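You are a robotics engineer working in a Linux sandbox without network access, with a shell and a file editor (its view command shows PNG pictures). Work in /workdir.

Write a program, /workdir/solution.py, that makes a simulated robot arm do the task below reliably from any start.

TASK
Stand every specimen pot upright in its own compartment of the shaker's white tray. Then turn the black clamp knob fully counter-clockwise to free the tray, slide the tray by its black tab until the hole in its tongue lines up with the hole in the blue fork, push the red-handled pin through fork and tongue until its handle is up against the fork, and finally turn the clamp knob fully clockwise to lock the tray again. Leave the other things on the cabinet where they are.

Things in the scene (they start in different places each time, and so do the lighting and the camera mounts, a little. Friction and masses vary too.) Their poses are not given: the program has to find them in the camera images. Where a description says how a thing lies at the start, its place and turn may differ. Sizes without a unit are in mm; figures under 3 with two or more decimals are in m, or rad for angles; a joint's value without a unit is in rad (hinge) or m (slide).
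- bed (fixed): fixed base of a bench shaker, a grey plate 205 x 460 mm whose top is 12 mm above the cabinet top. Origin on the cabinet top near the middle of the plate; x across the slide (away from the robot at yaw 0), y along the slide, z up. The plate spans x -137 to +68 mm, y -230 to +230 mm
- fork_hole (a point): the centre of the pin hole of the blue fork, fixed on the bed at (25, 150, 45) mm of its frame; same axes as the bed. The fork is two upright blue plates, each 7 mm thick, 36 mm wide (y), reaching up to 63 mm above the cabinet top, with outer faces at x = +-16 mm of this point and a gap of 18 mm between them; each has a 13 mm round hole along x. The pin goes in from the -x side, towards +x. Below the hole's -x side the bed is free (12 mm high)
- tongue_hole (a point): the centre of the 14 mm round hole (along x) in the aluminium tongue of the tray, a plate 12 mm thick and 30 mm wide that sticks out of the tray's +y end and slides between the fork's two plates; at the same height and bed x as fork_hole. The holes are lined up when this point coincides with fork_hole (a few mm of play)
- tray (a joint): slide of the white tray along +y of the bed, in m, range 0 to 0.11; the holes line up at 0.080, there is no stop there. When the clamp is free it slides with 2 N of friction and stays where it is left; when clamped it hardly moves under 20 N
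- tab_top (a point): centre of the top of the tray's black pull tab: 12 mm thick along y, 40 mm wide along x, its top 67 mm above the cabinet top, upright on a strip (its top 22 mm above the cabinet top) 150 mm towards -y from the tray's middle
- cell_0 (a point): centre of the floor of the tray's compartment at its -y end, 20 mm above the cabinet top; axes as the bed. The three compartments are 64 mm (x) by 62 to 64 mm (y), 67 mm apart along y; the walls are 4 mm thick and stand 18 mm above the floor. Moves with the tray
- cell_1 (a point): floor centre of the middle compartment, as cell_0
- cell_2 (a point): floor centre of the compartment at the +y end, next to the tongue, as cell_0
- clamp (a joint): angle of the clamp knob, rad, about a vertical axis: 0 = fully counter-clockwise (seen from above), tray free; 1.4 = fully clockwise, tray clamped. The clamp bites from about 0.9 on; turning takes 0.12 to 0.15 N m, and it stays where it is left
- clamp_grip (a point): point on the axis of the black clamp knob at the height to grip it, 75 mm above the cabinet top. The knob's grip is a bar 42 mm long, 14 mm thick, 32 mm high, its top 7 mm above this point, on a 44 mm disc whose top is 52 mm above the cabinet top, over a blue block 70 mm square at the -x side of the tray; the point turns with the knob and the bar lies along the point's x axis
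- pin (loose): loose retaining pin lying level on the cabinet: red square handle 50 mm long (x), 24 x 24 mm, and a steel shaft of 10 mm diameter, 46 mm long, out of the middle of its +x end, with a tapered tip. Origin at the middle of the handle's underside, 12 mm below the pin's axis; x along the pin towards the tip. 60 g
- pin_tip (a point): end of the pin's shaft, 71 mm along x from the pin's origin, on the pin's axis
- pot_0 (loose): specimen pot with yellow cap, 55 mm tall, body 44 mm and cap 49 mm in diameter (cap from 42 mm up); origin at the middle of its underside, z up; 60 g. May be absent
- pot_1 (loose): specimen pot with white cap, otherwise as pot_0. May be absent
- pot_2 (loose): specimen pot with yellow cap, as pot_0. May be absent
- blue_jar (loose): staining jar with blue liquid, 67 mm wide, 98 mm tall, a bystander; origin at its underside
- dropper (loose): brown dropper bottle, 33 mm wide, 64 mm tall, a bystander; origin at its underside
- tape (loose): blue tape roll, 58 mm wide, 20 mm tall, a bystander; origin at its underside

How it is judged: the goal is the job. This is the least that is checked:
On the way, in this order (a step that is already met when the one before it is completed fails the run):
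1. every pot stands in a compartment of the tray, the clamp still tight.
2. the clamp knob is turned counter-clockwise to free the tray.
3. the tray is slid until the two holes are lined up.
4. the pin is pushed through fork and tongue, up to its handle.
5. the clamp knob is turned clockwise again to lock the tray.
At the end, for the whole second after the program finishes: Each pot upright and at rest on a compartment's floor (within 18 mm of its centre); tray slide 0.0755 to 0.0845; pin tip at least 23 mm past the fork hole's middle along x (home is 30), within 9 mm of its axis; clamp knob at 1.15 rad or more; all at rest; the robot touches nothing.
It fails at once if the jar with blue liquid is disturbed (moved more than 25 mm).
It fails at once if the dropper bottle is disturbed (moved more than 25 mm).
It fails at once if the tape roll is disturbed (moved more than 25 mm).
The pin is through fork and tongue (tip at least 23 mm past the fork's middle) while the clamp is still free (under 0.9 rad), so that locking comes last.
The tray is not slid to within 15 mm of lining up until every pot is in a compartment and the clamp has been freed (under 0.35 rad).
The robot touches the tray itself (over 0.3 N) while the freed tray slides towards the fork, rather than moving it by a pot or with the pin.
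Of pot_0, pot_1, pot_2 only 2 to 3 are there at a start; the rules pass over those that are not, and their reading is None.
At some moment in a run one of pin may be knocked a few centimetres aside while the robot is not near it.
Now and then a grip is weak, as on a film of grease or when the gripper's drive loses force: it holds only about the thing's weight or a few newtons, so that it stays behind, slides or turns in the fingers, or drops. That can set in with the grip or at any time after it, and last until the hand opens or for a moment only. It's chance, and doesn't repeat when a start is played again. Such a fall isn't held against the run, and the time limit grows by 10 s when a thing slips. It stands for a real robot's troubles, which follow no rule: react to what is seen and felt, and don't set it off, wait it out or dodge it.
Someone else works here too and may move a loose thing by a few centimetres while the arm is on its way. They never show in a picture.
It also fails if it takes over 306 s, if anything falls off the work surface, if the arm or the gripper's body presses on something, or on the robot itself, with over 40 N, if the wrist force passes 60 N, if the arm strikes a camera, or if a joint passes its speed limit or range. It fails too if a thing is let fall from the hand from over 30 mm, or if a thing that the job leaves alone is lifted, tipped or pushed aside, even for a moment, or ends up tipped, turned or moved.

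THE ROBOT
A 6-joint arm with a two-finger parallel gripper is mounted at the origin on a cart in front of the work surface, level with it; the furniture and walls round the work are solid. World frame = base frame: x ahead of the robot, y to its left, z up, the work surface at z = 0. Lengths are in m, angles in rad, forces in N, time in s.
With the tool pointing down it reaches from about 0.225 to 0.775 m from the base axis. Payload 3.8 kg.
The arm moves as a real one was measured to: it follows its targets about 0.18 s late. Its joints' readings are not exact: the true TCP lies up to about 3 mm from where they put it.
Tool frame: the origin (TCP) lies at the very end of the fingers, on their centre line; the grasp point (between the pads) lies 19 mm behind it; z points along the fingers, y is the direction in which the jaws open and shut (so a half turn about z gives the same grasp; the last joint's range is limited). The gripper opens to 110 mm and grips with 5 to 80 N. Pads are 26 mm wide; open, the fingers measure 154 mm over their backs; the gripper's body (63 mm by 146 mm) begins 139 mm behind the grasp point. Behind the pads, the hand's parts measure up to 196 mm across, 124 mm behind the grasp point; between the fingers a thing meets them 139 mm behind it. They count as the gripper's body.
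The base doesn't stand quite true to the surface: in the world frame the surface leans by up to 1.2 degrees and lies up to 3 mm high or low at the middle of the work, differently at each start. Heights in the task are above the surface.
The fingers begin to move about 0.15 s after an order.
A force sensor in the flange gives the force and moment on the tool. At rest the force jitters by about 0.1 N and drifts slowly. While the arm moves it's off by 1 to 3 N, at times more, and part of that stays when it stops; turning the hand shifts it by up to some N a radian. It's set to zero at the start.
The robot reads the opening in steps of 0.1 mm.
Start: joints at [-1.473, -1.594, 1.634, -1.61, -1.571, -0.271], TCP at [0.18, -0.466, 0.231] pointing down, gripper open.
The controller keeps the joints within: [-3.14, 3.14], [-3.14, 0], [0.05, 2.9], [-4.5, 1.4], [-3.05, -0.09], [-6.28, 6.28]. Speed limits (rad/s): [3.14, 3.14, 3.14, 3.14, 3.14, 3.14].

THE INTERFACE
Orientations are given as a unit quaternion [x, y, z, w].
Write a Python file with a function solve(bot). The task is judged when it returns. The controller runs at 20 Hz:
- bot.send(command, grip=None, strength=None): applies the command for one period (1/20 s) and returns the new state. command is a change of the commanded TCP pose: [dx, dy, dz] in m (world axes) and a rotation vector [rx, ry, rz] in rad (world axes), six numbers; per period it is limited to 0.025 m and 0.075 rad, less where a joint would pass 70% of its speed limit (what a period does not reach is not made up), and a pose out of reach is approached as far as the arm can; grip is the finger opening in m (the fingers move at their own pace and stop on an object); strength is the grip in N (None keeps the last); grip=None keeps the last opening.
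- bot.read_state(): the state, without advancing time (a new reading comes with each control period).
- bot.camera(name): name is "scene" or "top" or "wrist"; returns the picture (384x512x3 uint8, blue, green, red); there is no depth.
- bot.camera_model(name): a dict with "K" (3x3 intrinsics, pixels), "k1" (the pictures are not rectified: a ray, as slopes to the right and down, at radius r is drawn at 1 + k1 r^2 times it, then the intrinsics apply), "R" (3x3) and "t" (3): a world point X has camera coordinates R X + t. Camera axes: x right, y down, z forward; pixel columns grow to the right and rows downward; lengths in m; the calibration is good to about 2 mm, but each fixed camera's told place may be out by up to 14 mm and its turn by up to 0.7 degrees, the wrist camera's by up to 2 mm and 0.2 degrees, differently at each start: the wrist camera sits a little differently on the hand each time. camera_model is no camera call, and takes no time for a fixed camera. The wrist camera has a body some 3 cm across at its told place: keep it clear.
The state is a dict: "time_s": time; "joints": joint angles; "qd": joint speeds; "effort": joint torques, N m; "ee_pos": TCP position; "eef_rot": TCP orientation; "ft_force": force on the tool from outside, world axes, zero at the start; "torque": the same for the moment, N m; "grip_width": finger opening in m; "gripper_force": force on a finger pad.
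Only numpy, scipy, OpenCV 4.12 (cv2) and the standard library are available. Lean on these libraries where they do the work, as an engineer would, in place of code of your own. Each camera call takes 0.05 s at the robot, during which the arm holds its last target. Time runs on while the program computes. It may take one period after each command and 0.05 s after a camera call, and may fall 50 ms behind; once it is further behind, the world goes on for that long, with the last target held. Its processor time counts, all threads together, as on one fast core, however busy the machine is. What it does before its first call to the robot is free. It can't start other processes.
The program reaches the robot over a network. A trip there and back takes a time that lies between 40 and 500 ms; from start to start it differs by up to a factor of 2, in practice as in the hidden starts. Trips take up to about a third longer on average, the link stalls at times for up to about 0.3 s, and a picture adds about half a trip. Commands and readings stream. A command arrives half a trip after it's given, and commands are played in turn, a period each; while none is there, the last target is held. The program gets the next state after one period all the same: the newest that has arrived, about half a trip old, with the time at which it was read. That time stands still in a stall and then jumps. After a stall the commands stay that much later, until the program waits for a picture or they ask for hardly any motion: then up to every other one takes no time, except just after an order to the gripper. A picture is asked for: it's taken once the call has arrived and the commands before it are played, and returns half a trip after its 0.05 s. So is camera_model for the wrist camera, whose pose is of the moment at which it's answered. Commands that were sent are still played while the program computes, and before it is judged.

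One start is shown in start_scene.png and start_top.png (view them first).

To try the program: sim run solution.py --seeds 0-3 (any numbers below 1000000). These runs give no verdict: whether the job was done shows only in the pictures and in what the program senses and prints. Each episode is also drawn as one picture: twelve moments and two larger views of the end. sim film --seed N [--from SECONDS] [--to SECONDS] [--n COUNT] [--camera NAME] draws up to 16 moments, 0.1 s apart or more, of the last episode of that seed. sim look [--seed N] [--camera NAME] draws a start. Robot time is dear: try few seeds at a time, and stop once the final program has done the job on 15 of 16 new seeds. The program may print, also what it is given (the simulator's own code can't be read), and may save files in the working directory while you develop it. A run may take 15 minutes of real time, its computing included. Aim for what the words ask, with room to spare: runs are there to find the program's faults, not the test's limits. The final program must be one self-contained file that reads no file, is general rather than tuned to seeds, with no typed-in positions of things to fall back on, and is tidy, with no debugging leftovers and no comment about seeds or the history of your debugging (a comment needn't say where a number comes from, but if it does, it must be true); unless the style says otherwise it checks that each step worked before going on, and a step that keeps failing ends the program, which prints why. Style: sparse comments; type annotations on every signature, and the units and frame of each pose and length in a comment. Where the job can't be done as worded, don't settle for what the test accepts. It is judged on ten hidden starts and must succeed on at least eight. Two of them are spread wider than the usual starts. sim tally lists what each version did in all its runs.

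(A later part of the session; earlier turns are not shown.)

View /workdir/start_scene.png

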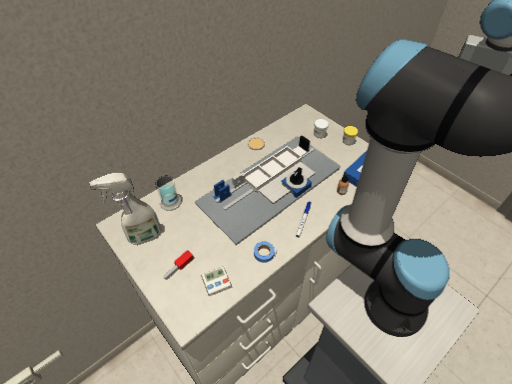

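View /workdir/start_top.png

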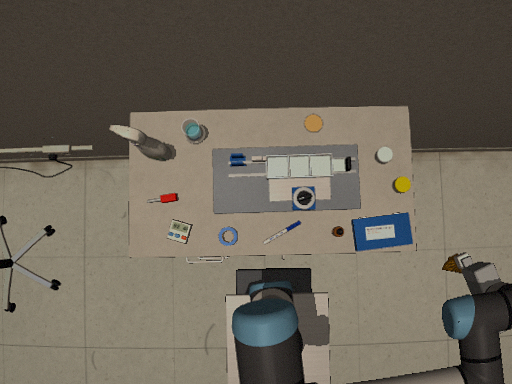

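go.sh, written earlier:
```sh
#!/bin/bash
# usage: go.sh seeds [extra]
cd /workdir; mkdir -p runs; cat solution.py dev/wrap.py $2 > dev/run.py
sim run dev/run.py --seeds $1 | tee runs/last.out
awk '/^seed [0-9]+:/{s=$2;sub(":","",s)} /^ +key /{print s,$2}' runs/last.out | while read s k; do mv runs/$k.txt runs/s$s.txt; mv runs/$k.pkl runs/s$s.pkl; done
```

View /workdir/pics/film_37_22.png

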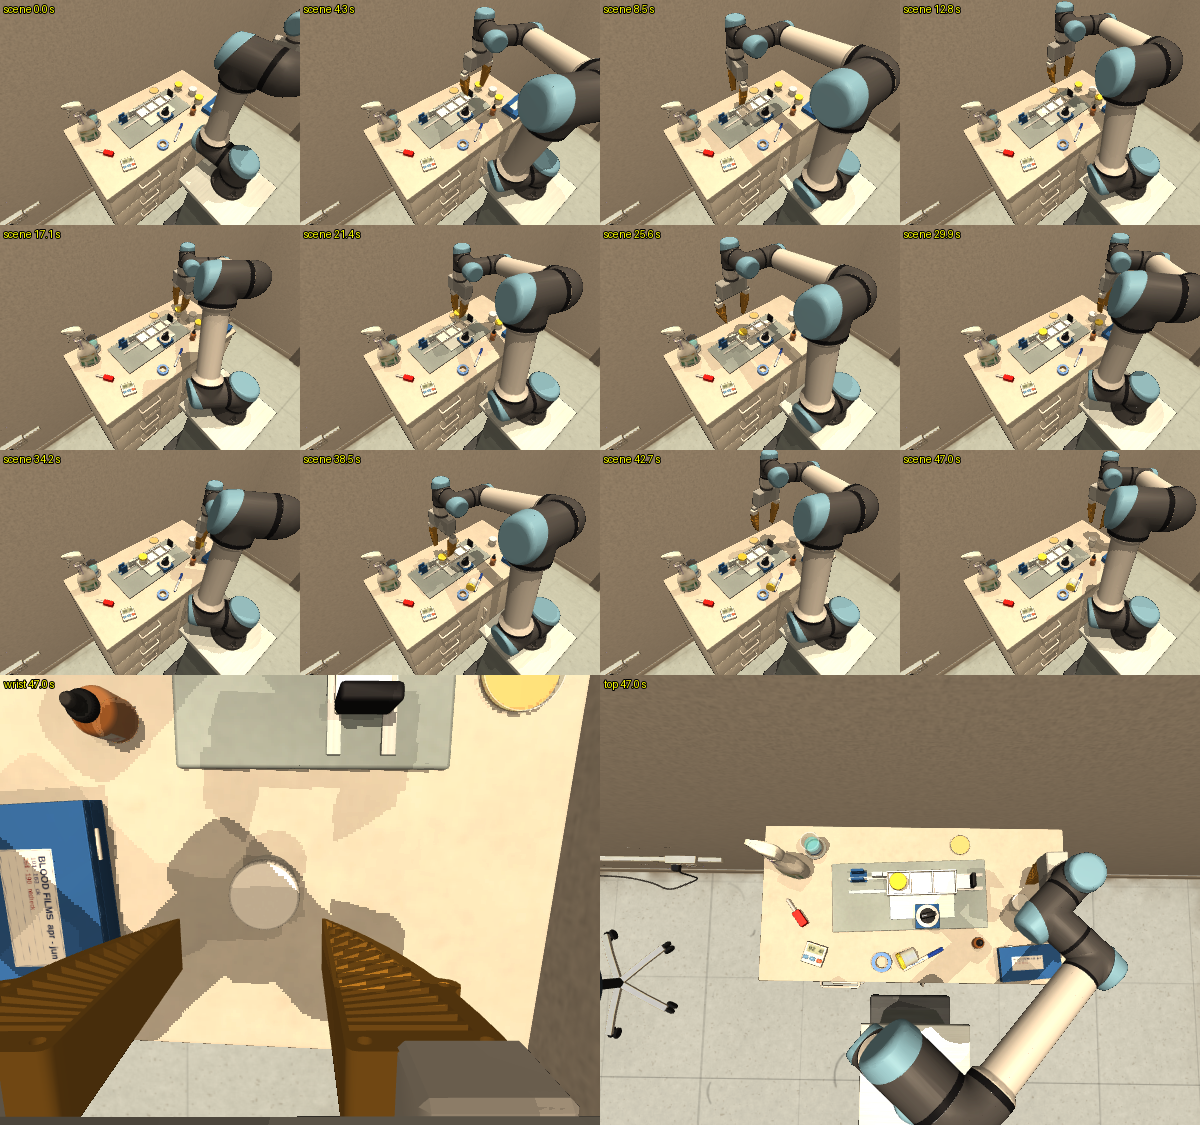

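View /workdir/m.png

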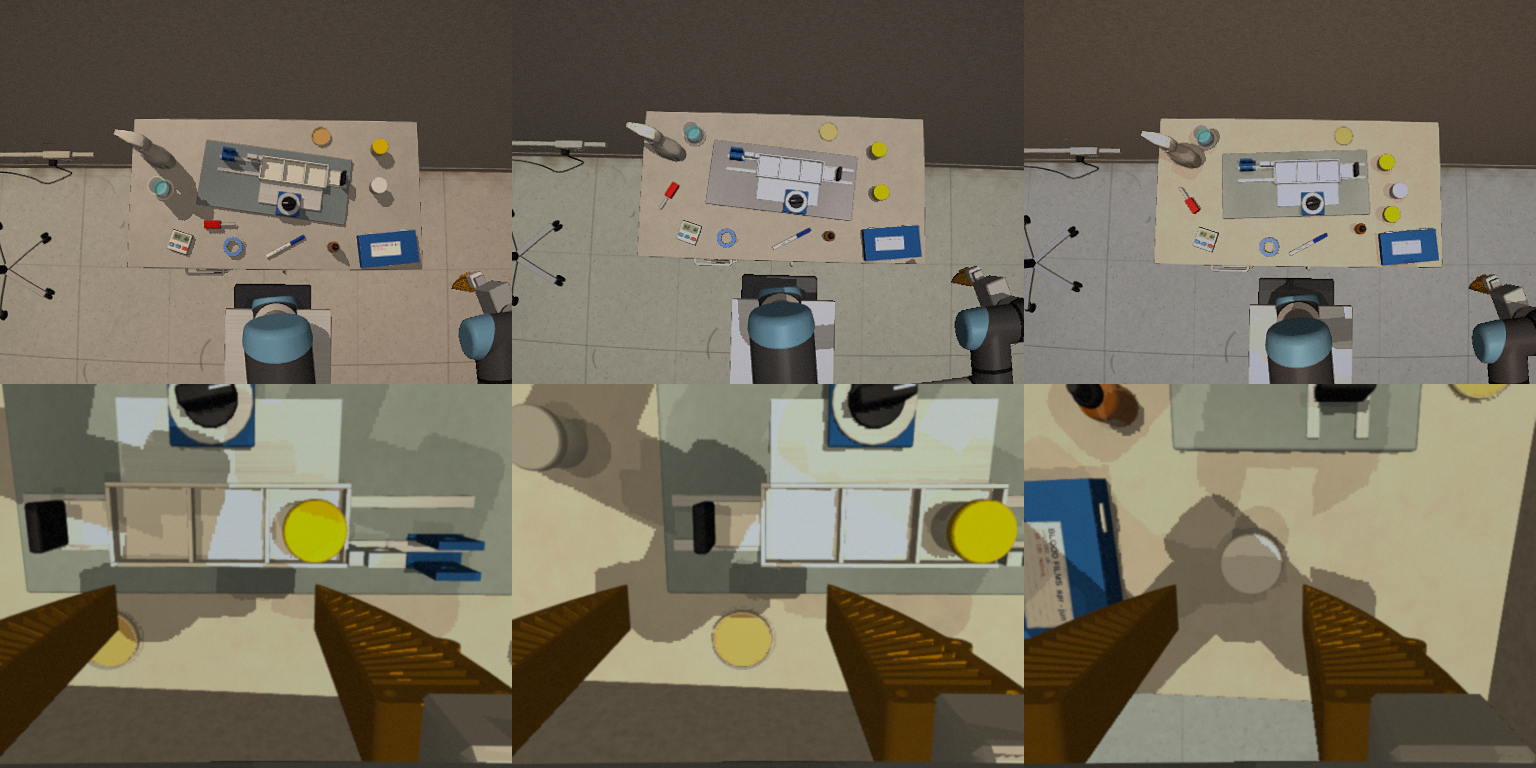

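```bash
cd /workdir; python3 - <<'E'
import sys;sys.path.insert(0,'dev')
from ed import *
between("def match_caps","def white_balance",'''def edge_field(colours: Array, blur: float, faint: float) -> Array:
    """Edges as complex numbers: size 0 to 1, angle twice that of the normal from the row axis.

    `blur` is in pixels, `faint` the relative change of colour per pixel that counts in full.
    """
    logs = np.log(colours + 12)
    smooth = cv2.GaussianBlur(np.dstack([logs, 2 * (logs[..., 1] - logs[..., 0])]), (0, 0), blur)
    down, right = np.nan_to_num(np.gradient(smooth, axis=(0, 1)))
    slope = ((down + 1j * right) ** 2).sum(axis=-1)
    return ramp(np.sqrt(np.abs(slope)), faint / 2, faint) * np.exp(1j * np.angle(slope))


def match_edges(field: Array, template: Array) -> Array:
    """For each place of the template's centre, the share of its edges that the field shows."""
    weight, total = np.abs(template), 0.0
    for n in (1, 2):
        for wave in (np.cos, np.sin):
            total += cv2.filter2D(np.float32(np.abs(field) * wave(n * np.angle(field))), -1,
                                  np.float32(weight * wave(n * np.angle(template))))
    return total / (2 * weight.sum())


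def match_rims(colours: Array, step: float) -> Array:
    """For each point of a level grid, the share of a cap's rim that shows round it."""
    disc = grid((0, 0, 0), (0.03, 0.03), step)
    band = np.clip(1 - np.abs(np.linalg.norm(disc, axis=-1) - CAP_RADIUS) / (2 * MM), 0, 1)
    rim = band * np.exp(2j * np.arctan2(disc[..., 1], disc[..., 0]))
    return match_edges(edge_field(colours, 1.6 * MM / step, 8 * step), rim)


def match_cap_colour(colours: Array, step: float) -> Array:
    """For each point of a level grid, 1 if a yellow or white disc lies round it."""
    logs = np.log(colours + 12)
    radius = np.linalg.norm(grid((0, 0, 0), (0.03, 0.03), step), axis=-1)
    top = (radius > 0.015) & (radius < 0.022)
    yellow = (logs[..., 1] - logs[..., 0] > 0.7) & (logs[..., 2] - logs[..., 1] < 0.4)
    white = np.ptp(logs, axis=-1) < 0.3
    level = np.nan_to_num(logs.max(axis=-1), nan=np.nanmedian(logs))
    no_shadow = ramp(cover(level, radius < 0.022) - cover(level, radius > 0.028), -0.22, -0.08)
    return ramp(np.maximum(cover(np.float32(yellow), top), cover(np.float32(white), top) * no_shadow), 0.55, 0.8)


def peaks(points: Array, score: Array, least: float, apart: float = 0.04) -> list[Array]:
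    """The points at which the score peaks above `least`, best first."""
    found = []
    while score.max() > least:
        found.append(points[np.unravel_index(score.argmax(), score.shape)])
        score = np.where(np.linalg.norm(points - found[-1], axis=-1) < apart, least, score)
    return found


''')
rep("peaks = (slope > before)","crests = (slope > before)");rep("(peaks * slope","(crests * slope");rep("seen & peaks[best]","seen & crests[best]")
between("def cap_outline","def in_fork",'''def find_pots(overview: View) -> list[Array]:
    """Underside centres of the pots that stand upright anywhere on the cabinet."""
    step = 2 * MM
    points = grid((0, 0, 0), CABINET, step)
    colours = overview.sample(points + (0, 0, POT_HEIGHT))
    pots = peaks(points, match_rims(colours, step) * match_cap_colour(colours, step), 0.7)
    return [pot + (0, 0, BED_TOP * inside(PLATE, pot)) for pot in pots if not inside(BLOCK, pot)]


def find_cap(view: View, near: Array, reach: float, others: Sequence[Array] = ()) -> Array | None:
    """Underside centre of the pot standing within `reach` of `near`, apart from the `others`."""
    points = grid(near, (reach + 0.03, reach + 0.03), MM)
    score = match_rims(view.sample(points + (0, 0, POT_HEIGHT)), MM)
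    distance = np.linalg.norm(points - near, axis=-1)
    score[distance > reach] = 0
    for other in others:
        score[np.linalg.norm(points - other, axis=-1) < np.minimum(distance, 0.035)] = 0
    rim = rim_edges(CAP_RADIUS, POT_HEIGHT, 72)
    fits = [fit_edges([view], lambda eye: rim, pose_of(pot), (0.003, 0.003), (4, 2))
            for pot in peaks(points, score, 0.35, 0.01)[:3]]
    best = max(fits, key=lambda fit: fit.support, default=None)
    return best.pose[:3, 3] if best and best.support > 0.55 else None


def find_fallen_pot(views: Sequence[View], near: Array, others: Sequence[Array]) -> Fit:
    """Pose of the middle of a pot in any attitude near a point, apart from the standing `others`."""
    centres = np.vstack([grid((*near[:2], z), (0.06, 0.06), 2.5 * MM) for z in np.arange(0.022, 0.08, 0.005)])
    free = np.ones(centres.shape[:2], bool)
    for other in others:
        free &= np.linalg.norm((centres - other)[..., :2], axis=-1) > 0.035
    attitudes = [flat_pose((0, 0, 0), yaw) @ pose_of((0, 0, 0), (0, tilt, 0))
                 for tilt, count in zip(np.radians([0, 20, 40, 57, 74, 90, 108]), (1, 8, 16, 24, 24, 24, 24))
                 for yaw in np.linspace(0, 2 * np.pi, count, endpoint=False)]
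    middle = centres.mean(axis=(0, 1))
    scores = np.zeros((len(attitudes), *centres.shape[:2]), np.float32)
    for view in views:
        # The search is made at half the picture's size.
        small = cv2.resize(np.where(view.clear[..., None], view.image, np.nan), None, fx=0.5, fy=0.5)
        field, places = edge_field(small, 0.8, 0.03), np.float32(view.project(centres) / 2 - 0.25)
        for score, attitude in zip(scores, attitudes):
            local = view.within(pose_of(middle) @ attitude)
            edges = pot_outline(local.eye())
            pixels, normals = project_edges(local, edges)
            columns, rows = np.clip(np.rint((pixels - view.project(middle)) / 2).astype(int) + 30, 0, 60).T
            template = np.zeros((61, 61), complex)
            template[rows, columns] = (normals[:, 1] + 1j * normals[:, 0]) ** 2
            score += free * cv2.remap(match_edges(field, template), places, None, cv2.INTER_LINEAR)
    fits = []
    for index in np.argsort(-scores.max(axis=(1, 2)))[:10]:
        centre = centres[np.unravel_index(scores[index].argmax(), free.shape)]
        fits.append(fit_edges(views, pot_outline, pose_of(centre) @ attitudes[index],
                              (0.004, 0.004, 0.004, 0.15, 0.15), (5, 3, 2)))
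    return max(fits, key=lambda fit: fit.support)


''')
rep("def in_sight(",'''def rim_edges(radius: float, z: float, count: int) -> Array:
    rim = circle(1, count)
    return np.c_[radius * rim + (0, 0, z), np.cross((0, 0, 1), rim), np.zeros(count)]


def in_sight(''')
rep("def find_edges(",'''def pot_outline(eye: Array) -> Array:
    """Rims and sides of a pot, in a frame at its middle."""
    bottom, neck, top = np.array([0, CAP_BOTTOM, POT_HEIGHT]) - POT_HEIGHT / 2
    edges = [cylinder_sides(np.array([0, 0, low]), np.array([0, 0, high]), radius, eye)
             for low, high, radius in ((bottom + 3 * MM, neck, BODY_RADIUS), (neck, top, CAP_RADIUS))]
    for radius, z, whole in ((BODY_RADIUS - MM, bottom, eye[2] < bottom), (CAP_RADIUS, neck, False),
                             (CAP_RADIUS, top, eye[2] > top)):
        rim = rim_edges(radius, z, 60)
        edges.append(rim[whole | (((eye - rim[:, :3]) * rim[:, :3])[:, :2].sum(axis=1) > 0)])
    return np.vstack(edges)


def project_edges(view: View, edges: Array) -> tuple[Array, Array]:
    """The edges' pixels and unit normals."""
    pixels = view.project(edges[:, :3])
    tangents = view.project(edges[:, :3] + MM * edges[:, 3:6]) - pixels
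    return pixels, tangents[:, ::-1] * (1, -1) / np.linalg.norm(tangents, axis=1, keepdims=True)


def find_edges(''')
between("    pixels = view.project(edges[:, :3])\n    tangents = view.project(edges[:, :3] + MM * edges[:, 3:6]) - pixels\n    normals =","    offsets = np.arange","    pixels, normals = project_edges(view, edges)\n")
save()
E
cat > dev/t4.py <<'E'
import sys,pickle,time;sys.path.insert(0,'.')
from solution import *
def V(v): return View(**dict(v,image=np.float32(cv2.imdecode(v['image'],1)),clear=cv2.imdecode(v['clear'],0)))
ims=[]
for s,k,near,oth in [(11,0,(0,.02),[]),(11,1,(0,-.06),[(0,.01)]),(12,0,(0,.04),[]),(12,1,(0,-.09),[(0,.045)]),(18,0,(0,.05),[]),(18,1,(0,-.02),[(0,.055)]),(22,0,(0,.03),[]),(18,2,(.1,-.05),[(0,-.02)])]:
    d=pickle.load(open(f'runs/s{s}.pkl','rb'))
    vs=[V(v) for t,i,v,f,p in d['views'][4:] if abs(p[0,3]-.03)<.001 and abs(p[2,3]-.17)<.001][2*k:2*k+2]
    t=time.process_time();f=find_fallen_pot(vs,np.r_[near,0],[np.r_[o,0] for o in oth])
    print(s,k,(f.pose[:3,3]*1e3).round(1),'tilt %.0f sup %.2f %.1fs'%(np.degrees(np.arccos(f.pose[2,2])),f.support,time.process_time()-t))
    for v in vs:
        w=v.within(f.pose);im=np.uint8(v.image);c=v.project(np.r_[near,.045]).astype(int)
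        for q in w.project(pot_outline(w.eye())[:,:3]): cv2.circle(im,tuple(np.rint(q).astype(int)),0,(0,0,255))
        ims.append(cv2.resize(cv2.getRectSubPix(im,(150,150),tuple(map(float,c))),None,fx=2.5,fy=2.5))
cv2.imwrite('m.png',np.vstack([np.hstack(ims[i:i+4]) for i in range(0,16,4)]))
E
python3 dev/t4.py
```

View /workdir/m.png

```text
11 0 [-13.    3.6  53.2] tilt 16 sup 0.62 2.5s
11 1 [ -5.  -60.8  49.8] tilt 66 sup 0.74 2.5s
12 0 [-2.6 45.4 42. ] tilt 88 sup 0.71 2.4s
12 1 [  1.4 -87.2  47.8] tilt 89 sup 0.73 2.4s
18 0 [-10.8  64.   49.7] tilt 65 sup 0.63 2.3s
18 1 [ 3.  -7.9 49.1] tilt 70 sup 0.73 2.3s
22 0 [ 1.7 87.3 45.3] tilt 88 sup 0.64 2.5s
18 2 [100.5 -39.1  18.5] tilt 92 sup 0.75 2.5s
```

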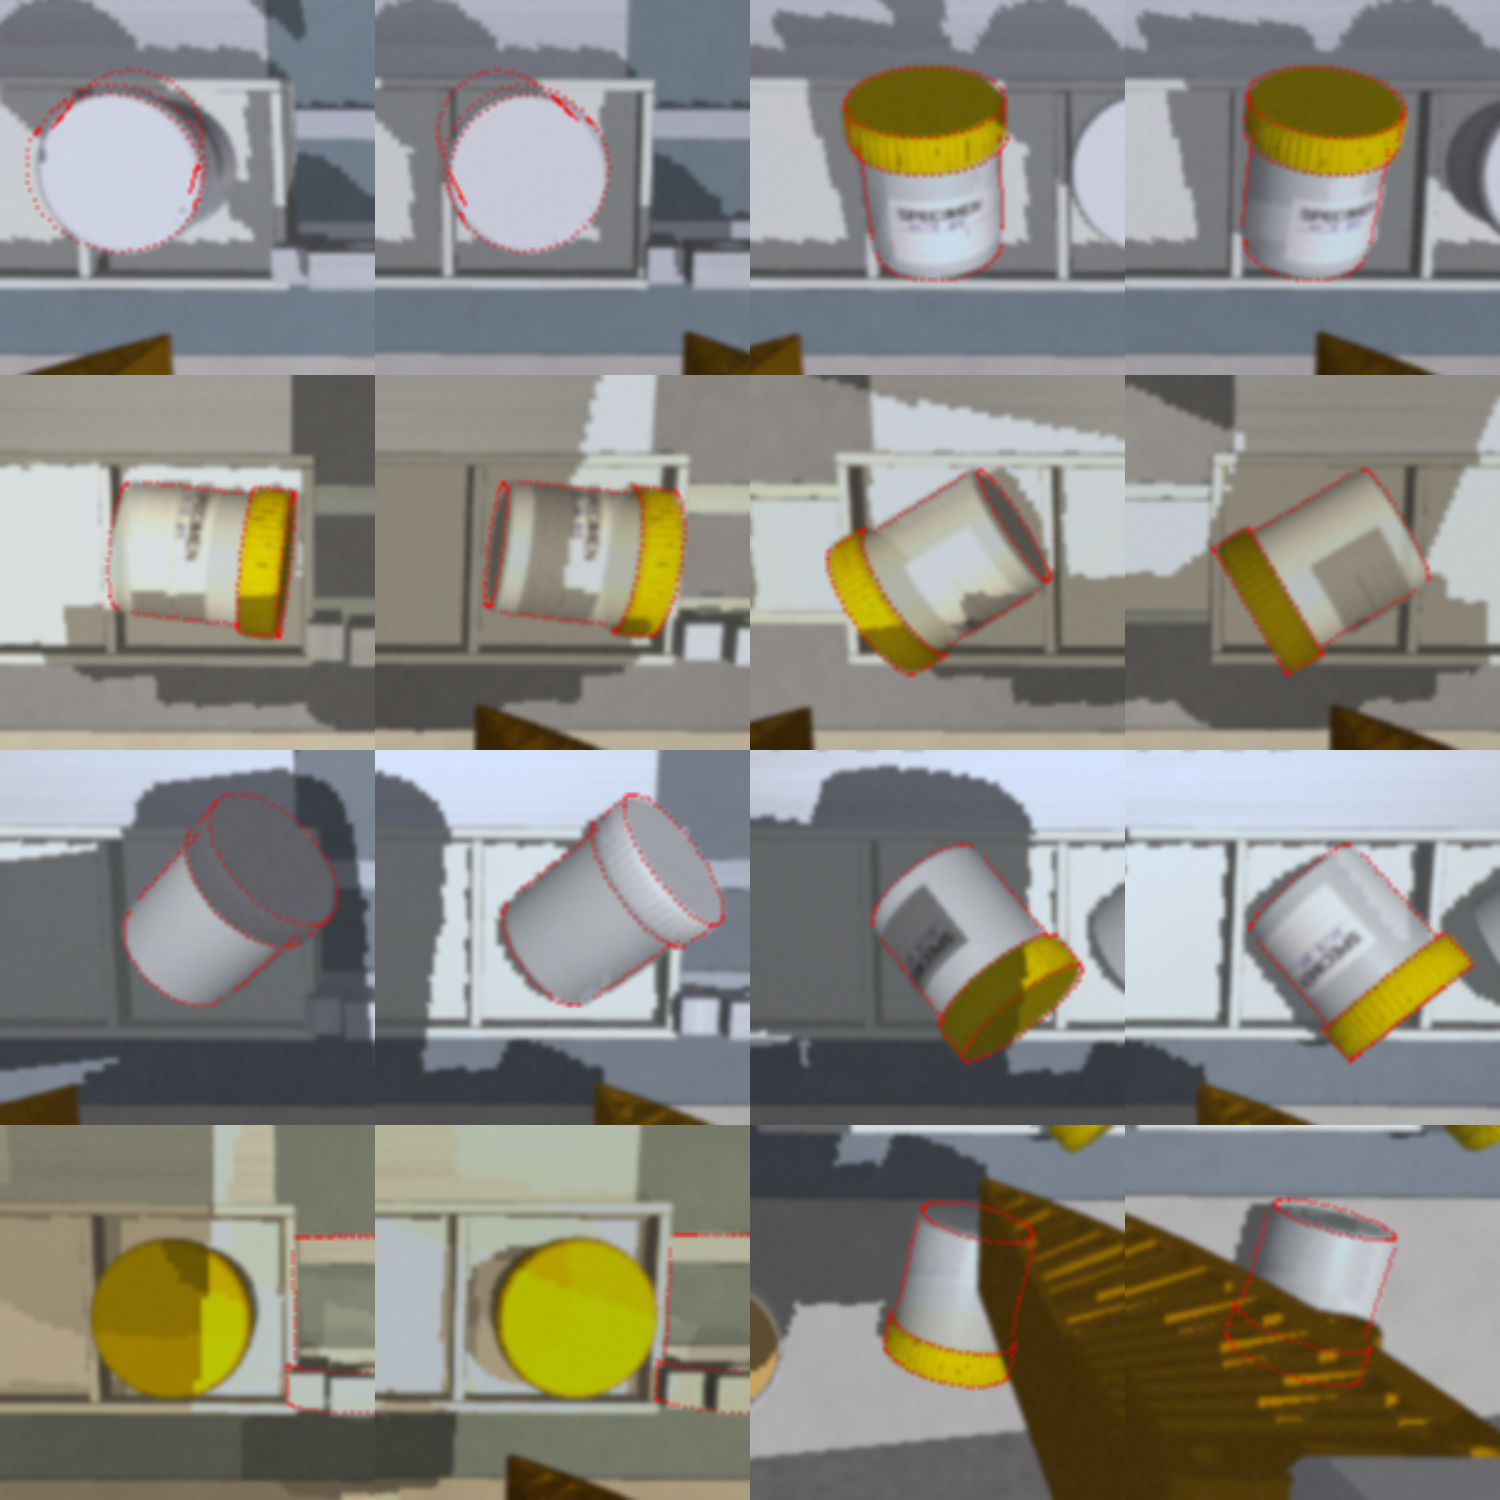

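```bash
cd /workdir; python3 - <<'E'
import sys;sys.path.insert(0,'dev')
from ed import *
between("def pot_outline","def project_edges",'''def pot_outline(eye: Array) -> Array:
    """The rims and sides of a pot that are in sight, in a frame at its middle."""
    bottom, neck, top = np.array([0, CAP_BOTTOM, POT_HEIGHT]) - POT_HEIGHT / 2
    parts = []
    if np.hypot(*eye[:2]) > 0.3 * abs(eye[2]):
        parts += [cylinder_sides(np.array([0, 0, low]), np.array([0, 0, high]), radius, eye)
                  for low, high, radius in ((bottom + 3 * MM, neck, BODY_RADIUS), (neck, top, CAP_RADIUS))]
    for radius, z, whole in ((BODY_RADIUS - MM, bottom, eye[2] < bottom), (CAP_RADIUS, neck, False),
                             (CAP_RADIUS, top, eye[2] > top)):
        rim = rim_edges(radius, z, 60)
        parts.append(rim[whole | (((eye - rim[:, :3]) * rim[:, :3])[:, :2].sum(axis=1) > 0)])
    edges = np.vstack(parts)
    share = (neck - edges[:, 2:3]) / (eye[2] - edges[:, 2:3] + 1e-9)
    at_neck = edges[:, :2] + share * (eye[:2] - edges[:, :2])
    return edges[(share[:, 0] <= 1e-6) | (edges[:, 2] >= neck) | (np.hypot(*at_neck.T) > CAP_RADIUS)]


''')
rep("(0.06, 0.06), 2.5 * MM","(0.045, 0.045), 2.5 * MM")
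rep("def in_fork(",'''def find_newcomers(before: View, after: View, known: Sequence[Array], near: Array) -> list[Array]:
    """Places away from the `known` pots at which new edges have appeared, likeliest first."""
    step = 2.5 * MM
    points = grid((0, 0, 0.04), CABINET, step)
    old, new = (view.sample(points) for view in (before, after))
    changed = np.nan_to_num(np.abs(np.log((new + 12) / (old + 12))).max(axis=-1))
    changed = ramp(cv2.GaussianBlur(changed, (0, 0), 0.8), 0.07, 0.2)
    fresh = np.abs(edge_field(new, 0.8, 0.05)) * changed * (cv2.dilate(redness(new), np.ones((21, 21))) < 0.5)
    for pot in known:
        fresh[np.linalg.norm((points - pot)[..., :2], axis=-1) < 0.036] = 0
    radius = np.linalg.norm(grid((0, 0, 0), (0.035, 0.035), step), axis=-1)
    nearness = 1 / (1 + (np.linalg.norm((points - near)[..., :2], axis=-1) / 0.3) ** 2)
    return peaks(points, cover(fresh, radius < 0.035) * nearness, 0.08, 0.06)


def in_fork(''')
between("    def loose_pots","    def jaw_yaw",'''    def loose_pots(self, overview: View) -> list[Array]:
        pots = [pot for pot in find_pots(overview) if not inside(POTS_BOX, pot - (0, self.tray, 0), 0.01)]
        return sorted(pots, key=np.linalg.norm)

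    def load_pots(self, first: View) -> None:
        """`first` is the top picture of the start."""
        overview, pots = first, self.loose_pots(first)
        if len(pots) not in (2, 3):
            raise Failure(f"{len(pots)} pots seen instead of two or three")
        # The far compartment comes first, so that no pot is carried over another.
        empty, seated = list(reversed(range(len(pots)))), []
        for _ in range(len(pots) + TRIES):
            if len(pots) < len(empty):
                self.recover_pot(first, seated, len(empty))
            elif self.pick_pot(pots[0], pots[1:], find_clutter(overview)) and self.place_pot(empty[0]):
                seated.append(self.cell(empty.pop(0)))
            if not empty:
                self.loaded = True
                return
            self.arm.travel(hand_pose(self.cell(empty[0]) + (0, 0, 0.13), self.crosswise()))
            overview = self.overview()
            pots = self.loose_pots(overview)
        raise Failure("not every pot could be stood in a compartment")

    def crosswise(self) -> float:
        """The nearer hand yaw at which the jaws work across the tray."""
        return np.copysign(np.pi / 2, wrap(yaw_of(self.arm.pose), LOWEST_YAW))

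''')
between("    def pick_pot","    # Clamp and tray",'''    def pick_pot(self, pot: Array, others: list[Array], clutter: Array) -> bool:
        """Hover over the pot until two pictures agree on its place, then grip and lift it."""
        arm = self.arm
        arm.open(0.1, wait=False)
        yaw, low = self.jaw_yaw(pot, others, clutter), False
        for _ in range(6):
            if low:
                arm.open(POT_OPENING, wait=False)
                arm.move(hand_pose(pot + (0, 0, 0.085), yaw))
            else:
                arm.travel(hand_pose(pot + (0, 0, 0.15), yaw))
            view = arm.look()
            seen = find_cap(view, pot, 0.06, others)
            if seen is None:
                if not low:
                    return False
                low = False
                continue
            moved, pot = np.linalg.norm(seen - pot) > 0.007, seen
            if low and not moved:
                grip = hand_pose(pot + (0, 0, POT_HOLD), yaw)
                if (arm.move(grip, speed=0.05, limit=6) and arm.take(2 * CAP_RADIUS, POT_OPENING)
                        and arm.lift(CARRY_HEIGHT + POT_HOLD, 2 * CAP_RADIUS)):
                    return True
                arm.open(POT_OPENING)
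                return False
            if moved:
                yaw = self.jaw_yaw(pot, others, clutter)
            low = True
        return False

    def place_pot(self, index: int) -> bool:
        """Put the held pot into a compartment; True if it is then seen standing there."""
        arm = self.arm
        seat = hand_pose(self.cell(index) + (0, 0, POT_HOLD), self.crosswise())
        arm.move(shifted(seat, dz=CARRY_HEIGHT - CELL_FLOOR), speed=0.22)
        if not arm.holds(2 * CAP_RADIUS):
            return False
        arm.set_down(seat)
        arm.open(0.062)
        arm.move(shifted(seat, dz=0.13 - POT_HOLD))
        return find_cap(arm.look(), self.cell(index), 0.013) is not None

    def recover_pot(self, first: View, seated: list[Array], due: int) -> None:
        """Find a pot that has dropped and stand it on the bed. `due` pots should be standing loose."""
        arm = self.arm
        # With the arm back at its start, the top picture differs from the first only in the things moved.
        arm.open(0.11, wait=False)
        arm.travel(np.linalg.inv(arm.frame) @ arm.start, 0.17)
        overview = self.overview()
        pots = self.loose_pots(overview)
        if len(pots) >= due:
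            return
        for place in find_newcomers(first, overview, seated + pots, arm.last_held)[:3]:
            views = []
            for offset in ((0.05, -0.07), (-0.01, 0.03), (0.05, 0.11)):
                tcp = np.r_[place[:2] + offset, 0.16]
                tcp[0] -= max(0, apply(arm.frame, tcp)[0] + 0.08 - self.wall)
                arm.travel(hand_pose(np.minimum(tcp, (np.inf, PLATE[3], np.inf)), 0), 0.16)
                views.append(arm.look())
            fit = find_fallen_pot(views, place, seated + pots)
            if fit.support > 0.55:
                self.right_pot(fit.pose)
                return
        raise Failure("a pot has dropped and is not to be found")

    def right_pot(self, pot: Array) -> None:
        """Grip the pot whose middle is at the pose `pot`, and lean the hand over to stand it up."""
        arm = self.arm
        axis = pot[:3, 2]
        tilt = np.arccos(axis[2])
        heading = np.arctan2(axis[1], axis[0]) if tilt > 0.2 else np.pi / 2
        grip = hand_pose(apply(pot, (0, 0, 0.01)) - (0, 0, 0.01), wrap(2 * heading) / 2)
        if apply(arm.frame @ grip, HAND_CORNERS)[:, 0].max() > self.wall + 0.02:
            raise Failure("a pot has dropped too near the wall to be gripped")
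        arm.open(0.064, wait=False)
        arm.travel(shifted(grip, dz=0.05))
        if not arm.move(grip, speed=0.03, limit=6):
            arm.move(shifted(arm.pose, dz=2 * MM))
        if arm.take(2 * CAP_RADIUS, 0.064):
            # The hand in a frame at the pot's middle whose y points to where the cap leans.
            hand = np.linalg.inv(flat_pose(pot[:3, 3], heading - np.pi / 2)) @ arm.pose
            lean = min(tilt, np.radians(70))
            height = POT_HEIGHT / 2 * np.cos(tilt - lean) + BODY_RADIUS * np.sin(tilt - lean)
            seat = pose_of(POT_STAGE + (0, 0, height), (lean, 0, 0)) @ hand
            if arm.lift(0.13, 2 * CAP_RADIUS):
                arm.move(pose_of((*POT_STAGE[:2], 0.13)) @ hand, speed=0.2, wait=False)
                arm.move(shifted(seat, dz=0.13 - seat[2, 3]))
                arm.set_down(seat)
        arm.open(POT_OPENING)
        arm.move(shifted(arm.pose, dz=0.14 - arm.pose[2, 3]), speed=0.15)

''')
rep("APRON =","POT_STAGE = MM * np.array([-90, -190, 12])  # a free corner of the bed, where a fallen pot is stood up\nAPRON =")
rep("        self.target = self.measured()  # commanded TCP pose, world frame\n","        self.start = self.target = self.measured()  # first and commanded TCP pose, world frame\n        self.last_held = np.zeros(3)  # where the pads last pressed on something\n")
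rep("        self.target = target\n","        self.target = target\n        if self.width > 0.005 and self.state[\"gripper_force\"] > 0.5:\n            self.last_held = self.pose[:3, 3]\n")
save()
E
python3 dev/t4.py
sed -i "s/'find_caps',/'find_pots','find_cap','find_newcomers',/" dev/wrap.py
cat > dev/x_drop.py <<'E'

import random
_pp=Job.place_pot;_n=[0];_when=random.choice([1,1,2])
def _place(self,index):
    _n[0]+=1;arm=self.arm
    if _n[0]!=_when: return _pp(self,index)
    snd=arm.send;done=[];yd=random.uniform(-.27,self.cell(index)[1]-.005)
    def send(t,**g):
        if (np.linalg.inv(arm.frame)@t)[1,3]>yd and len(done)<12:
            done.append(1);g=dict(grip=.056 if len(done)<8 else 0.)
        snd(t,**g)
    arm.send=send;print('drop',_when,round(yd,3));r=_pp(self,index);arm.send=snd;return r
Job.place_pot=_place
def _run(self): self.load_pots(self.survey())
Job.run=_run
E
dev/go.sh 11,12,18,22 dev/x_drop.py | grep -v -E "key|printed|drawn"; for s in 11 12 18 22; do echo == $s; grep -v -E "jaw|match_tray|wall" runs/s$s.txt; done
```

```text
11 0 [-6.6  7.8 44.6] tilt 2 sup 0.75 2.5s
11 1 [ -5.  -60.8  49.8] tilt 66 sup 0.74 2.2s
12 0 [-2.6 45.4 42. ] tilt 88 sup 0.71 2.3s
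12 1 [  1.4 -87.2  47.8] tilt 89 sup 0.73 2.3s
18 0 [-10.8  64.   49.7] tilt 65 sup 0.63 2.3s
18 1 [ 3.  -7.9 49.2] tilt 70 sup 0.72 2.4s
22 0 [-0.5 29.1 45.5] tilt 2 sup 0.82 2.5s
18 2 [100.5 -39.1  18.5] tilt 92 sup 0.75 2.5s
seed 11: ran (105.42 s, 6.48 s of it while the program computed)
  peaks (forces smoothed over 0.04 s; joint_speed as a share of its limit): {'wrist_N': 4.01, 'joint_speed': 0.48}; upsets: ['pin knocked at 28.3 s']
    drop 1 -0.214
    Stopped: not every pot could be stood in a compartment
seed 12: ran (82.21 s, 2.78 s of it while the program computed)
  peaks (forces smoothed over 0.04 s; joint_speed as a share of its limit): {'wrist_N': 6.92, 'joint_speed': 0.46}; upsets: ['pin knocked at 10.5 s']
    Stopped: not every pot could be stood in a compartment
seed 18: ran (155.04 s, 9.97 s of it while the program computed)
  peaks (forces smoothed over 0.04 s; joint_speed as a share of its limit): {'wrist_N': 14.08, 'joint_speed': 0.5}; upsets: ['pot_0 was moved 35 mm at 13.8 s', 'pin knocked at 20.9 s']
    drop 1 -0.02
    Done: pots loaded, tray slid home, pinned and clamped
seed 22: ran (113.47 s, 6.79 s of it while the program computed)
  peaks (forces smoothed over 0.04 s; joint_speed as a share of its limit): {'wrist_N': 5.88, 'joint_speed': 0.5}
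    drop 1 -0.144
    Stopped: not every pot could be stood in a compartment
4 run
== 11
survey Fit(<[15.9  0.7 -2.2] y-0.5 p0.0> sl -0.7 sup 0.89) mount [1.5 2.2 1. ]
  11.9 find_pots -> [[ 110. -302.    0.], [  -6. -310.    0.]]
  15.0 find_cap -> [  -7.5 -310.9    0. ]
  16.4 find_cap -> [  -6.4 -310.9    0. ]
  18.7 grasp -> True w=45.0 at <[  -6.3 -310.9   28. ] y-90.0 p-0.0>
  20.1 pick_pot -> True
  22.2 place_pot -> False
  23.8 find_pots -> [[ 108. -302.    0.]]
  29.1 find_pots -> [[ 108. -302.    0.]]
  29.1 find_newcomers -> [[  -7.5 -295.    40. ], [ -25.  -352.5   40. ]]
  35.8 find_fallen_pot -> Fit(<[   7.9 -295.9   21.2] y-93.0 p84.5> sl 0.0 sup 0.61)
  45.5 grasp -> True w=45.4 at <[   8.5 -305.8   12.2] y-86.8 p-0.0>
  57.7 right_pot -> None
  59.8 find_pots -> [[ 108. -302.    0.]]
  63.8 find_pots -> [[ 108. -302.    0.], [ -86. -202.   12.]]
  67.1 find_pots -> [[ 108. -302.    0.]]
  71.1 find_pots -> [[ 108. -302.    0.], [ -86. -202.   12.]]
  74.4 find_pots -> [[ 108. -302.    0.]]
  78.4 find_pots -> [[ 110. -302.    0.], [ -86. -202.   12.]]
  81.7 find_pots -> [[ 108. -302.    0.]]
  85.7 find_pots -> [[ 108. -302.    0.], [ -86. -202.   12.]]
  89.0 find_pots -> [[ 108. -302.    0.]]
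  93.0 find_pots -> [[ 108. -302.    0.], [ -86. -202.   12.]]
  96.3 find_pots -> [[ 108. -302.    0.]]
 100.3 find_pots -> [[ 108. -302.    0.], [ -86. -202.   12.]]
 103.6 find_pots -> [[ 108. -302.    0.]]
== 12
survey Fit(<[ -0.2 -12.3   3.2] y0.0 p-0.6> sl -0.2 sup 0.92) mount [ 1.5  0.4 -0.7]
  12.2 find_pots -> [[  88. -286.    0.], [ -44. -304.    0.]]
  15.2 find_cap -> [  91.6 -284.9    0. ]
  16.8 find_cap -> [  91.9 -284.4    0. ]
  19.2 grasp -> True w=45.4 at <[  91.9 -284.4   28. ] y-90.0 p0.0>
  20.6 pick_pot -> True
  26.2 move -> False w=45.4 at <[  0.2 -21.1  47.6] y-90.0 p-0.0>
  28.2 find_cap -> [  0.4 -21.2  20. ]
  28.2 place_pot -> True
  29.4 find_pots -> [[  2. -24.  12.]]
  34.7 find_pots -> [[ -44. -304.    0.], [  2. -24.  12.]]
  37.9 find_pots -> [[  2. -24.  12.]]
  41.8 find_pots -> [[ -44. -304.    0.], [  2. -24.  12.]]
  45.0 find_pots -> [[  2. -24.  12.]]
  48.8 find_pots -> [[ -44. -304.    0.], [  2. -24.  12.]]
  52.1 find_pots -> [[  2. -24.  12.]]
  55.9 find_pots -> [[ -44. -304.    0.], [  2. -24.  12.]]
  59.1 find_pots -> [[  2. -24.  12.]]
  63.0 find_pots -> [[ -44. -304.    0.], [  2. -22.  12.]]
  66.2 find_pots -> [[  2. -24.  12.]]
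  70.1 find_pots -> [[ -44. -304.    0.], [  2. -24.  12.]]
  73.3 find_pots -> [[  2. -24.  12.]]
  77.2 find_pots -> [[ -44. -304.    0.], [  2. -24.  12.]]
  80.4 find_pots -> [[  2. -24.  12.]]
== 18
survey Fit(<[ -3.1 -13.4   3.7] y-0.2 p-0.5> sl -0.0 sup 0.92) mount [ 1.9  2.5 -0.4]
  12.0 find_pots -> [[ -78. -304.    0.], [  76. -370.    0.], [  44. -294.    0.]]
  14.9 find_cap -> [  46.2 -293.8    0. ]
  16.3 find_cap -> [  46.5 -293.5    0. ]
  18.6 grasp -> True w=45.7 at <[  46.5 -293.5   28. ] y-90.0 p0.0>
  20.0 pick_pot -> True
  22.5 place_pot -> False
  24.1 find_pots -> [[ -50. -284.    0.], [  76. -370.    0.]]
  29.3 find_pots -> [[ -50. -284.    0.], [  76. -370.    0.]]
  29.3 find_newcomers -> [[ -5.  -12.5  40. ]]
  36.0 find_fallen_pot -> Fit(<[-9.8 -3.  47.5] y-0.0 p-1.8> sl 0.0 sup 0.62)
  45.6 grasp -> True w=45.4 at <[-10.1  -3.1  47.5] y-90.0 p0.0>
  54.5 right_pot -> None
  56.3 find_pots -> [[ -50. -284.    0.], [ -90. -192.   12.], [  76. -370.    0.]]
  59.6 find_cap -> [ -91.5 -191.7   12. ]
  61.0 find_cap -> [ -91.7 -191.5   12. ]
  63.4 grasp -> True w=46.0 at <[ -91.7 -191.5   40. ] y25.0 p-0.0>
  64.6 pick_pot -> True
  69.9 move -> False w=46.0 at <[ 0.3 55.5 49.1] y90.0 p-0.0>
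  71.8 find_cap -> None
  71.8 place_pot -> False
  72.4 find_pots -> [[ -50. -284.    0.], [  76. -370.    0.]]
  76.7 find_pots -> [[ -50. -284.    0.], [  76. -370.    0.]]
  76.7 find_newcomers -> [[ 0. 55. 40.]]
  83.5 find_fallen_pot -> Fit(<[ 0.4 57.8 48.8] y0.0 p-2.4> sl 0.0 sup 0.68)
  92.8 grasp -> True w=46.0 at <[-0.  57.9 48.8] y-90.0 p-0.0>
 100.4 move -> False w=46.0 at <[ -90.1 -190.    39.1] y-90.0 p2.4>
 102.3 right_pot -> None
 104.1 find_pots -> [[ -50. -284.    0.], [ -90. -192.   12.], [  76. -370.    0.]]
 107.3 find_cap -> [ -91.6 -190.8   12. ]
 108.9 find_cap -> [ -91.9 -190.5   12. ]
 111.4 grasp -> True w=44.6 at <[ -91.9 -190.5   40. ] y25.0 p-0.0>
 112.6 pick_pot -> True
 119.6 find_cap -> [-0.4 54.4 20. ]
 119.6 place_pot -> True
 120.7 find_pots -> [[  76. -370.    0.], [ -52. -288.    0.]]
 123.2 find_cap -> [ -48.8 -288.9    0. ]
 124.6 find_cap -> [ -48.7 -288.8    0. ]
 126.9 grasp -> True w=44.7 at <[ -48.7 -288.8   28. ] y80.0 p0.0>
 128.3 pick_pot -> True
 133.7 move -> False w=44.7 at <[  0.4 -11.6  48.8] y90.0 p0.0>
 135.6 find_cap -> [ -0.2 -11.3  20. ]
 135.6 place_pot -> True
 136.7 find_pots -> [[  76. -370.    0.]]
 141.1 find_cap -> [  81.9 -373.5    0. ]
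 142.5 find_cap -> [  82.4 -372.8    0. ]
 144.8 grasp -> True w=44.9 at <[  82.4 -372.8   28. ] y-90.0 p-0.0>
 146.1 pick_pot -> True
 153.4 find_cap -> [  0. -79.  20.]
 153.4 place_pot -> True
== 22
survey Fit(<[ 1.5  2.4 -1.9] y0.2 p1.0> sl -0.2 sup 0.91) mount [1.6 1.6 0.8]
  12.1 find_pots -> [[-142. -290.    0.], [  18. -282.    0.], [ -68. -322.    0.]]
  14.9 find_cap -> [  19.5 -283.6    0. ]
  16.3 find_cap -> [  19.6 -283.3    0. ]
  18.6 grasp -> True w=45.5 at <[  19.6 -283.3   28. ] y75.0 p0.0>
  20.0 pick_pot -> True
  22.4 place_pot -> False
  24.0 find_pots -> [[-142. -290.    0.], [ -68. -322.    0.]]
  28.2 find_pots -> [[-142. -290.    0.], [ -68. -322.    0.]]
  28.2 find_newcomers -> [[-15.  -97.5  40. ], [ -12.5 -157.5   40. ]]
  34.8 find_fallen_pot -> Fit(<[ -13.7 -100.2   50.5] y118.6 p66.5> sl 0.0 sup 0.76)
  44.0 grasp -> True w=44.9 at <[-16.9 -91.6  44.5] y-69.3 p-0.0>
  52.2 move -> False w=44.7 at <[ -90.  -180.5   45.1] y-90.1 p66.8>
  54.0 right_pot -> None
  56.1 find_pots -> [[-142. -290.    0.], [ -70. -322.    0.]]
  61.1 find_pots -> [[-142. -290.    0.], [ -90. -190.   12.], [ -68. -322.    0.]]
  64.7 find_pots -> [[-142. -290.    0.], [ -68. -322.    0.]]
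  69.0 find_pots -> [[ -90. -190.   12.], [-142. -290.    0.], [ -68. -320.    0.]]
  72.6 find_pots -> [[-142. -290.    0.], [ -68. -322.    0.]]
  76.9 find_pots -> [[-142. -290.    0.], [ -90. -190.   12.], [ -68. -322.    0.]]
  80.5 find_pots -> [[-142. -290.    0.], [ -68. -322.    0.]]
  84.7 find_pots -> [[-142. -290.    0.], [ -90. -190.   12.], [ -68. -322.    0.]]
  88.3 find_pots -> [[-142. -290.    0.], [ -70. -322.    0.]]
  92.5 find_pots -> [[-142. -290.    0.], [ -90. -190.   12.], [ -68. -322.    0.]]
  96.0 find_pots -> [[-142. -290.    0.], [ -68. -322.    0.]]
 100.2 find_pots -> [[-142. -290.    0.], [ -90. -190.   12.], [ -68. -320.    0.]]
 103.8 find_pots -> [[-142. -290.    0.], [ -68. -322.    0.]]
 108.1 find_pots -> [[-142. -290.    0.], [ -90. -190.   12.], [ -68. -322.    0.]]
 111.6 find_pots -> [[-142. -290.    0.], [ -68. -322.    0.]]
```

```bash
cd /workdir; python3 dev/show.py 18 60 136
```

View /workdir/m.png

```bash
cd /workdir; sim film --seed 11 --from 44 --to 59 --n 12 --camera scene
```

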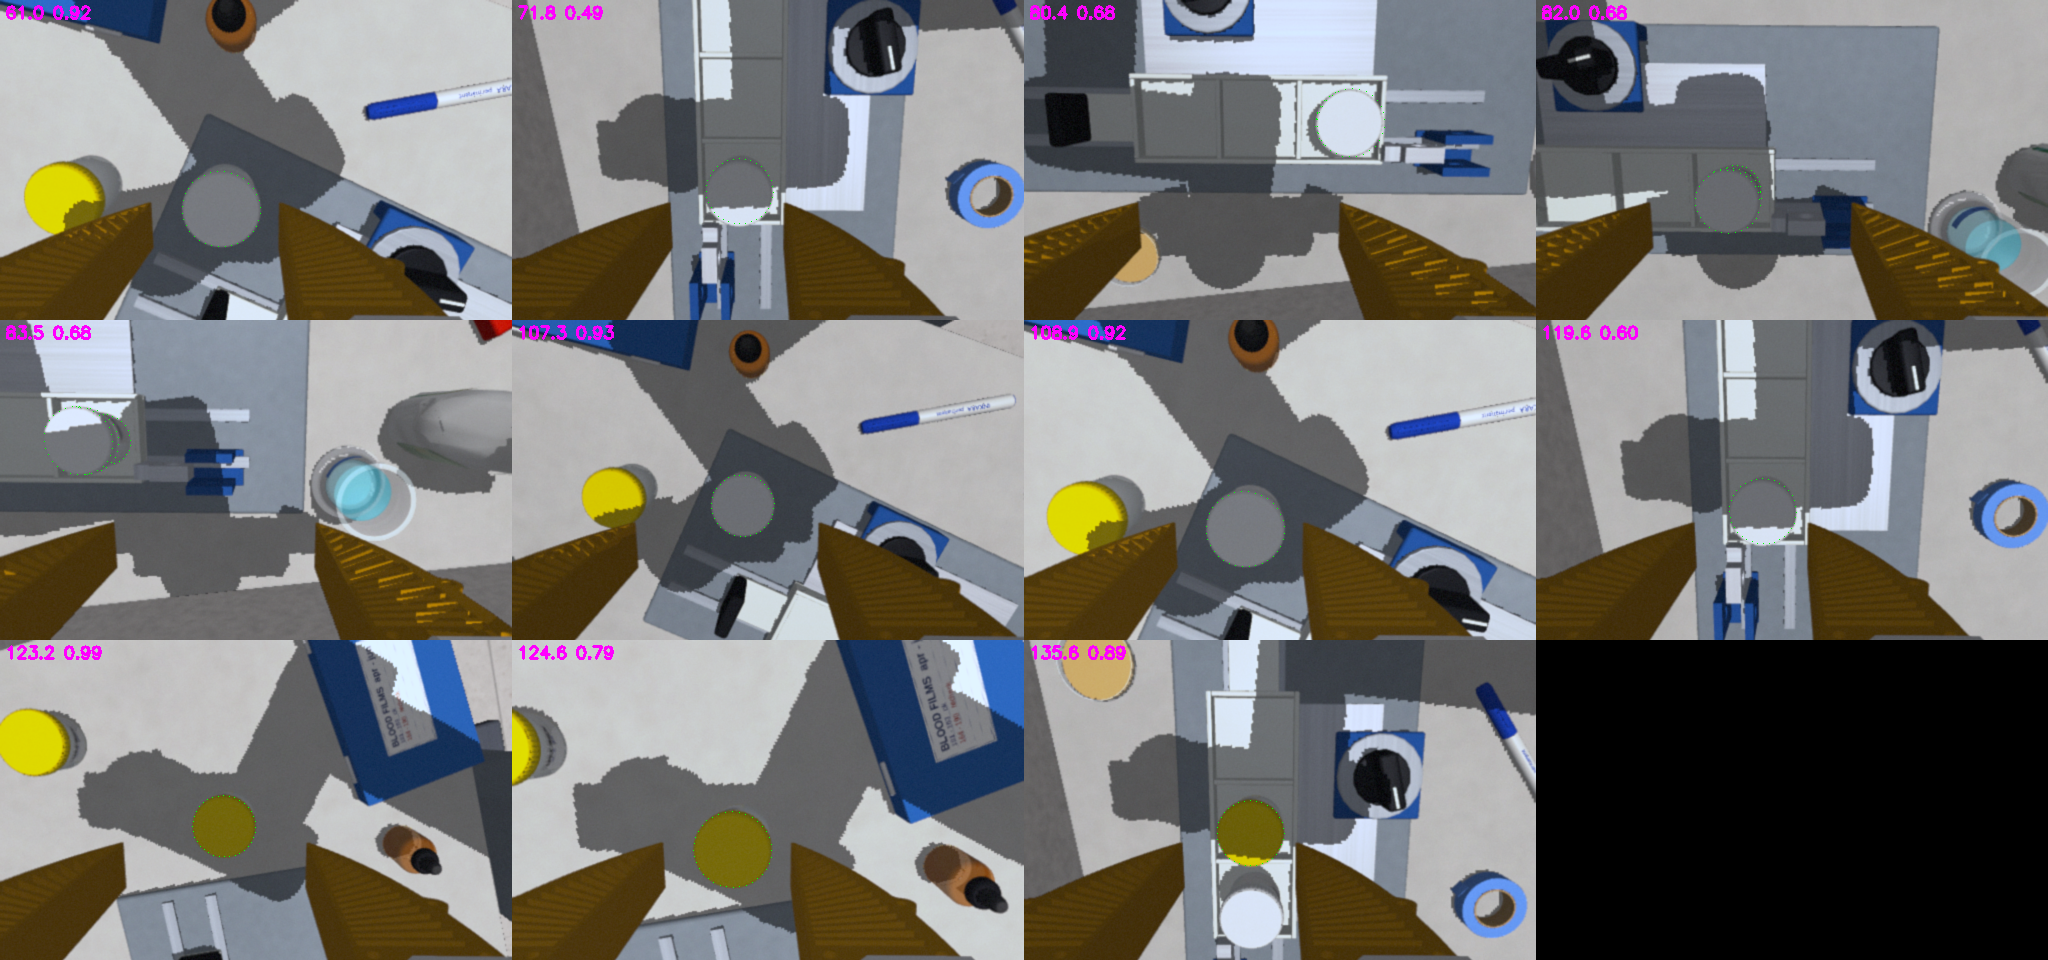

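```text
picture: /workdir/pics/part_0_11.png
```

View /workdir/pics/part_0_11.png

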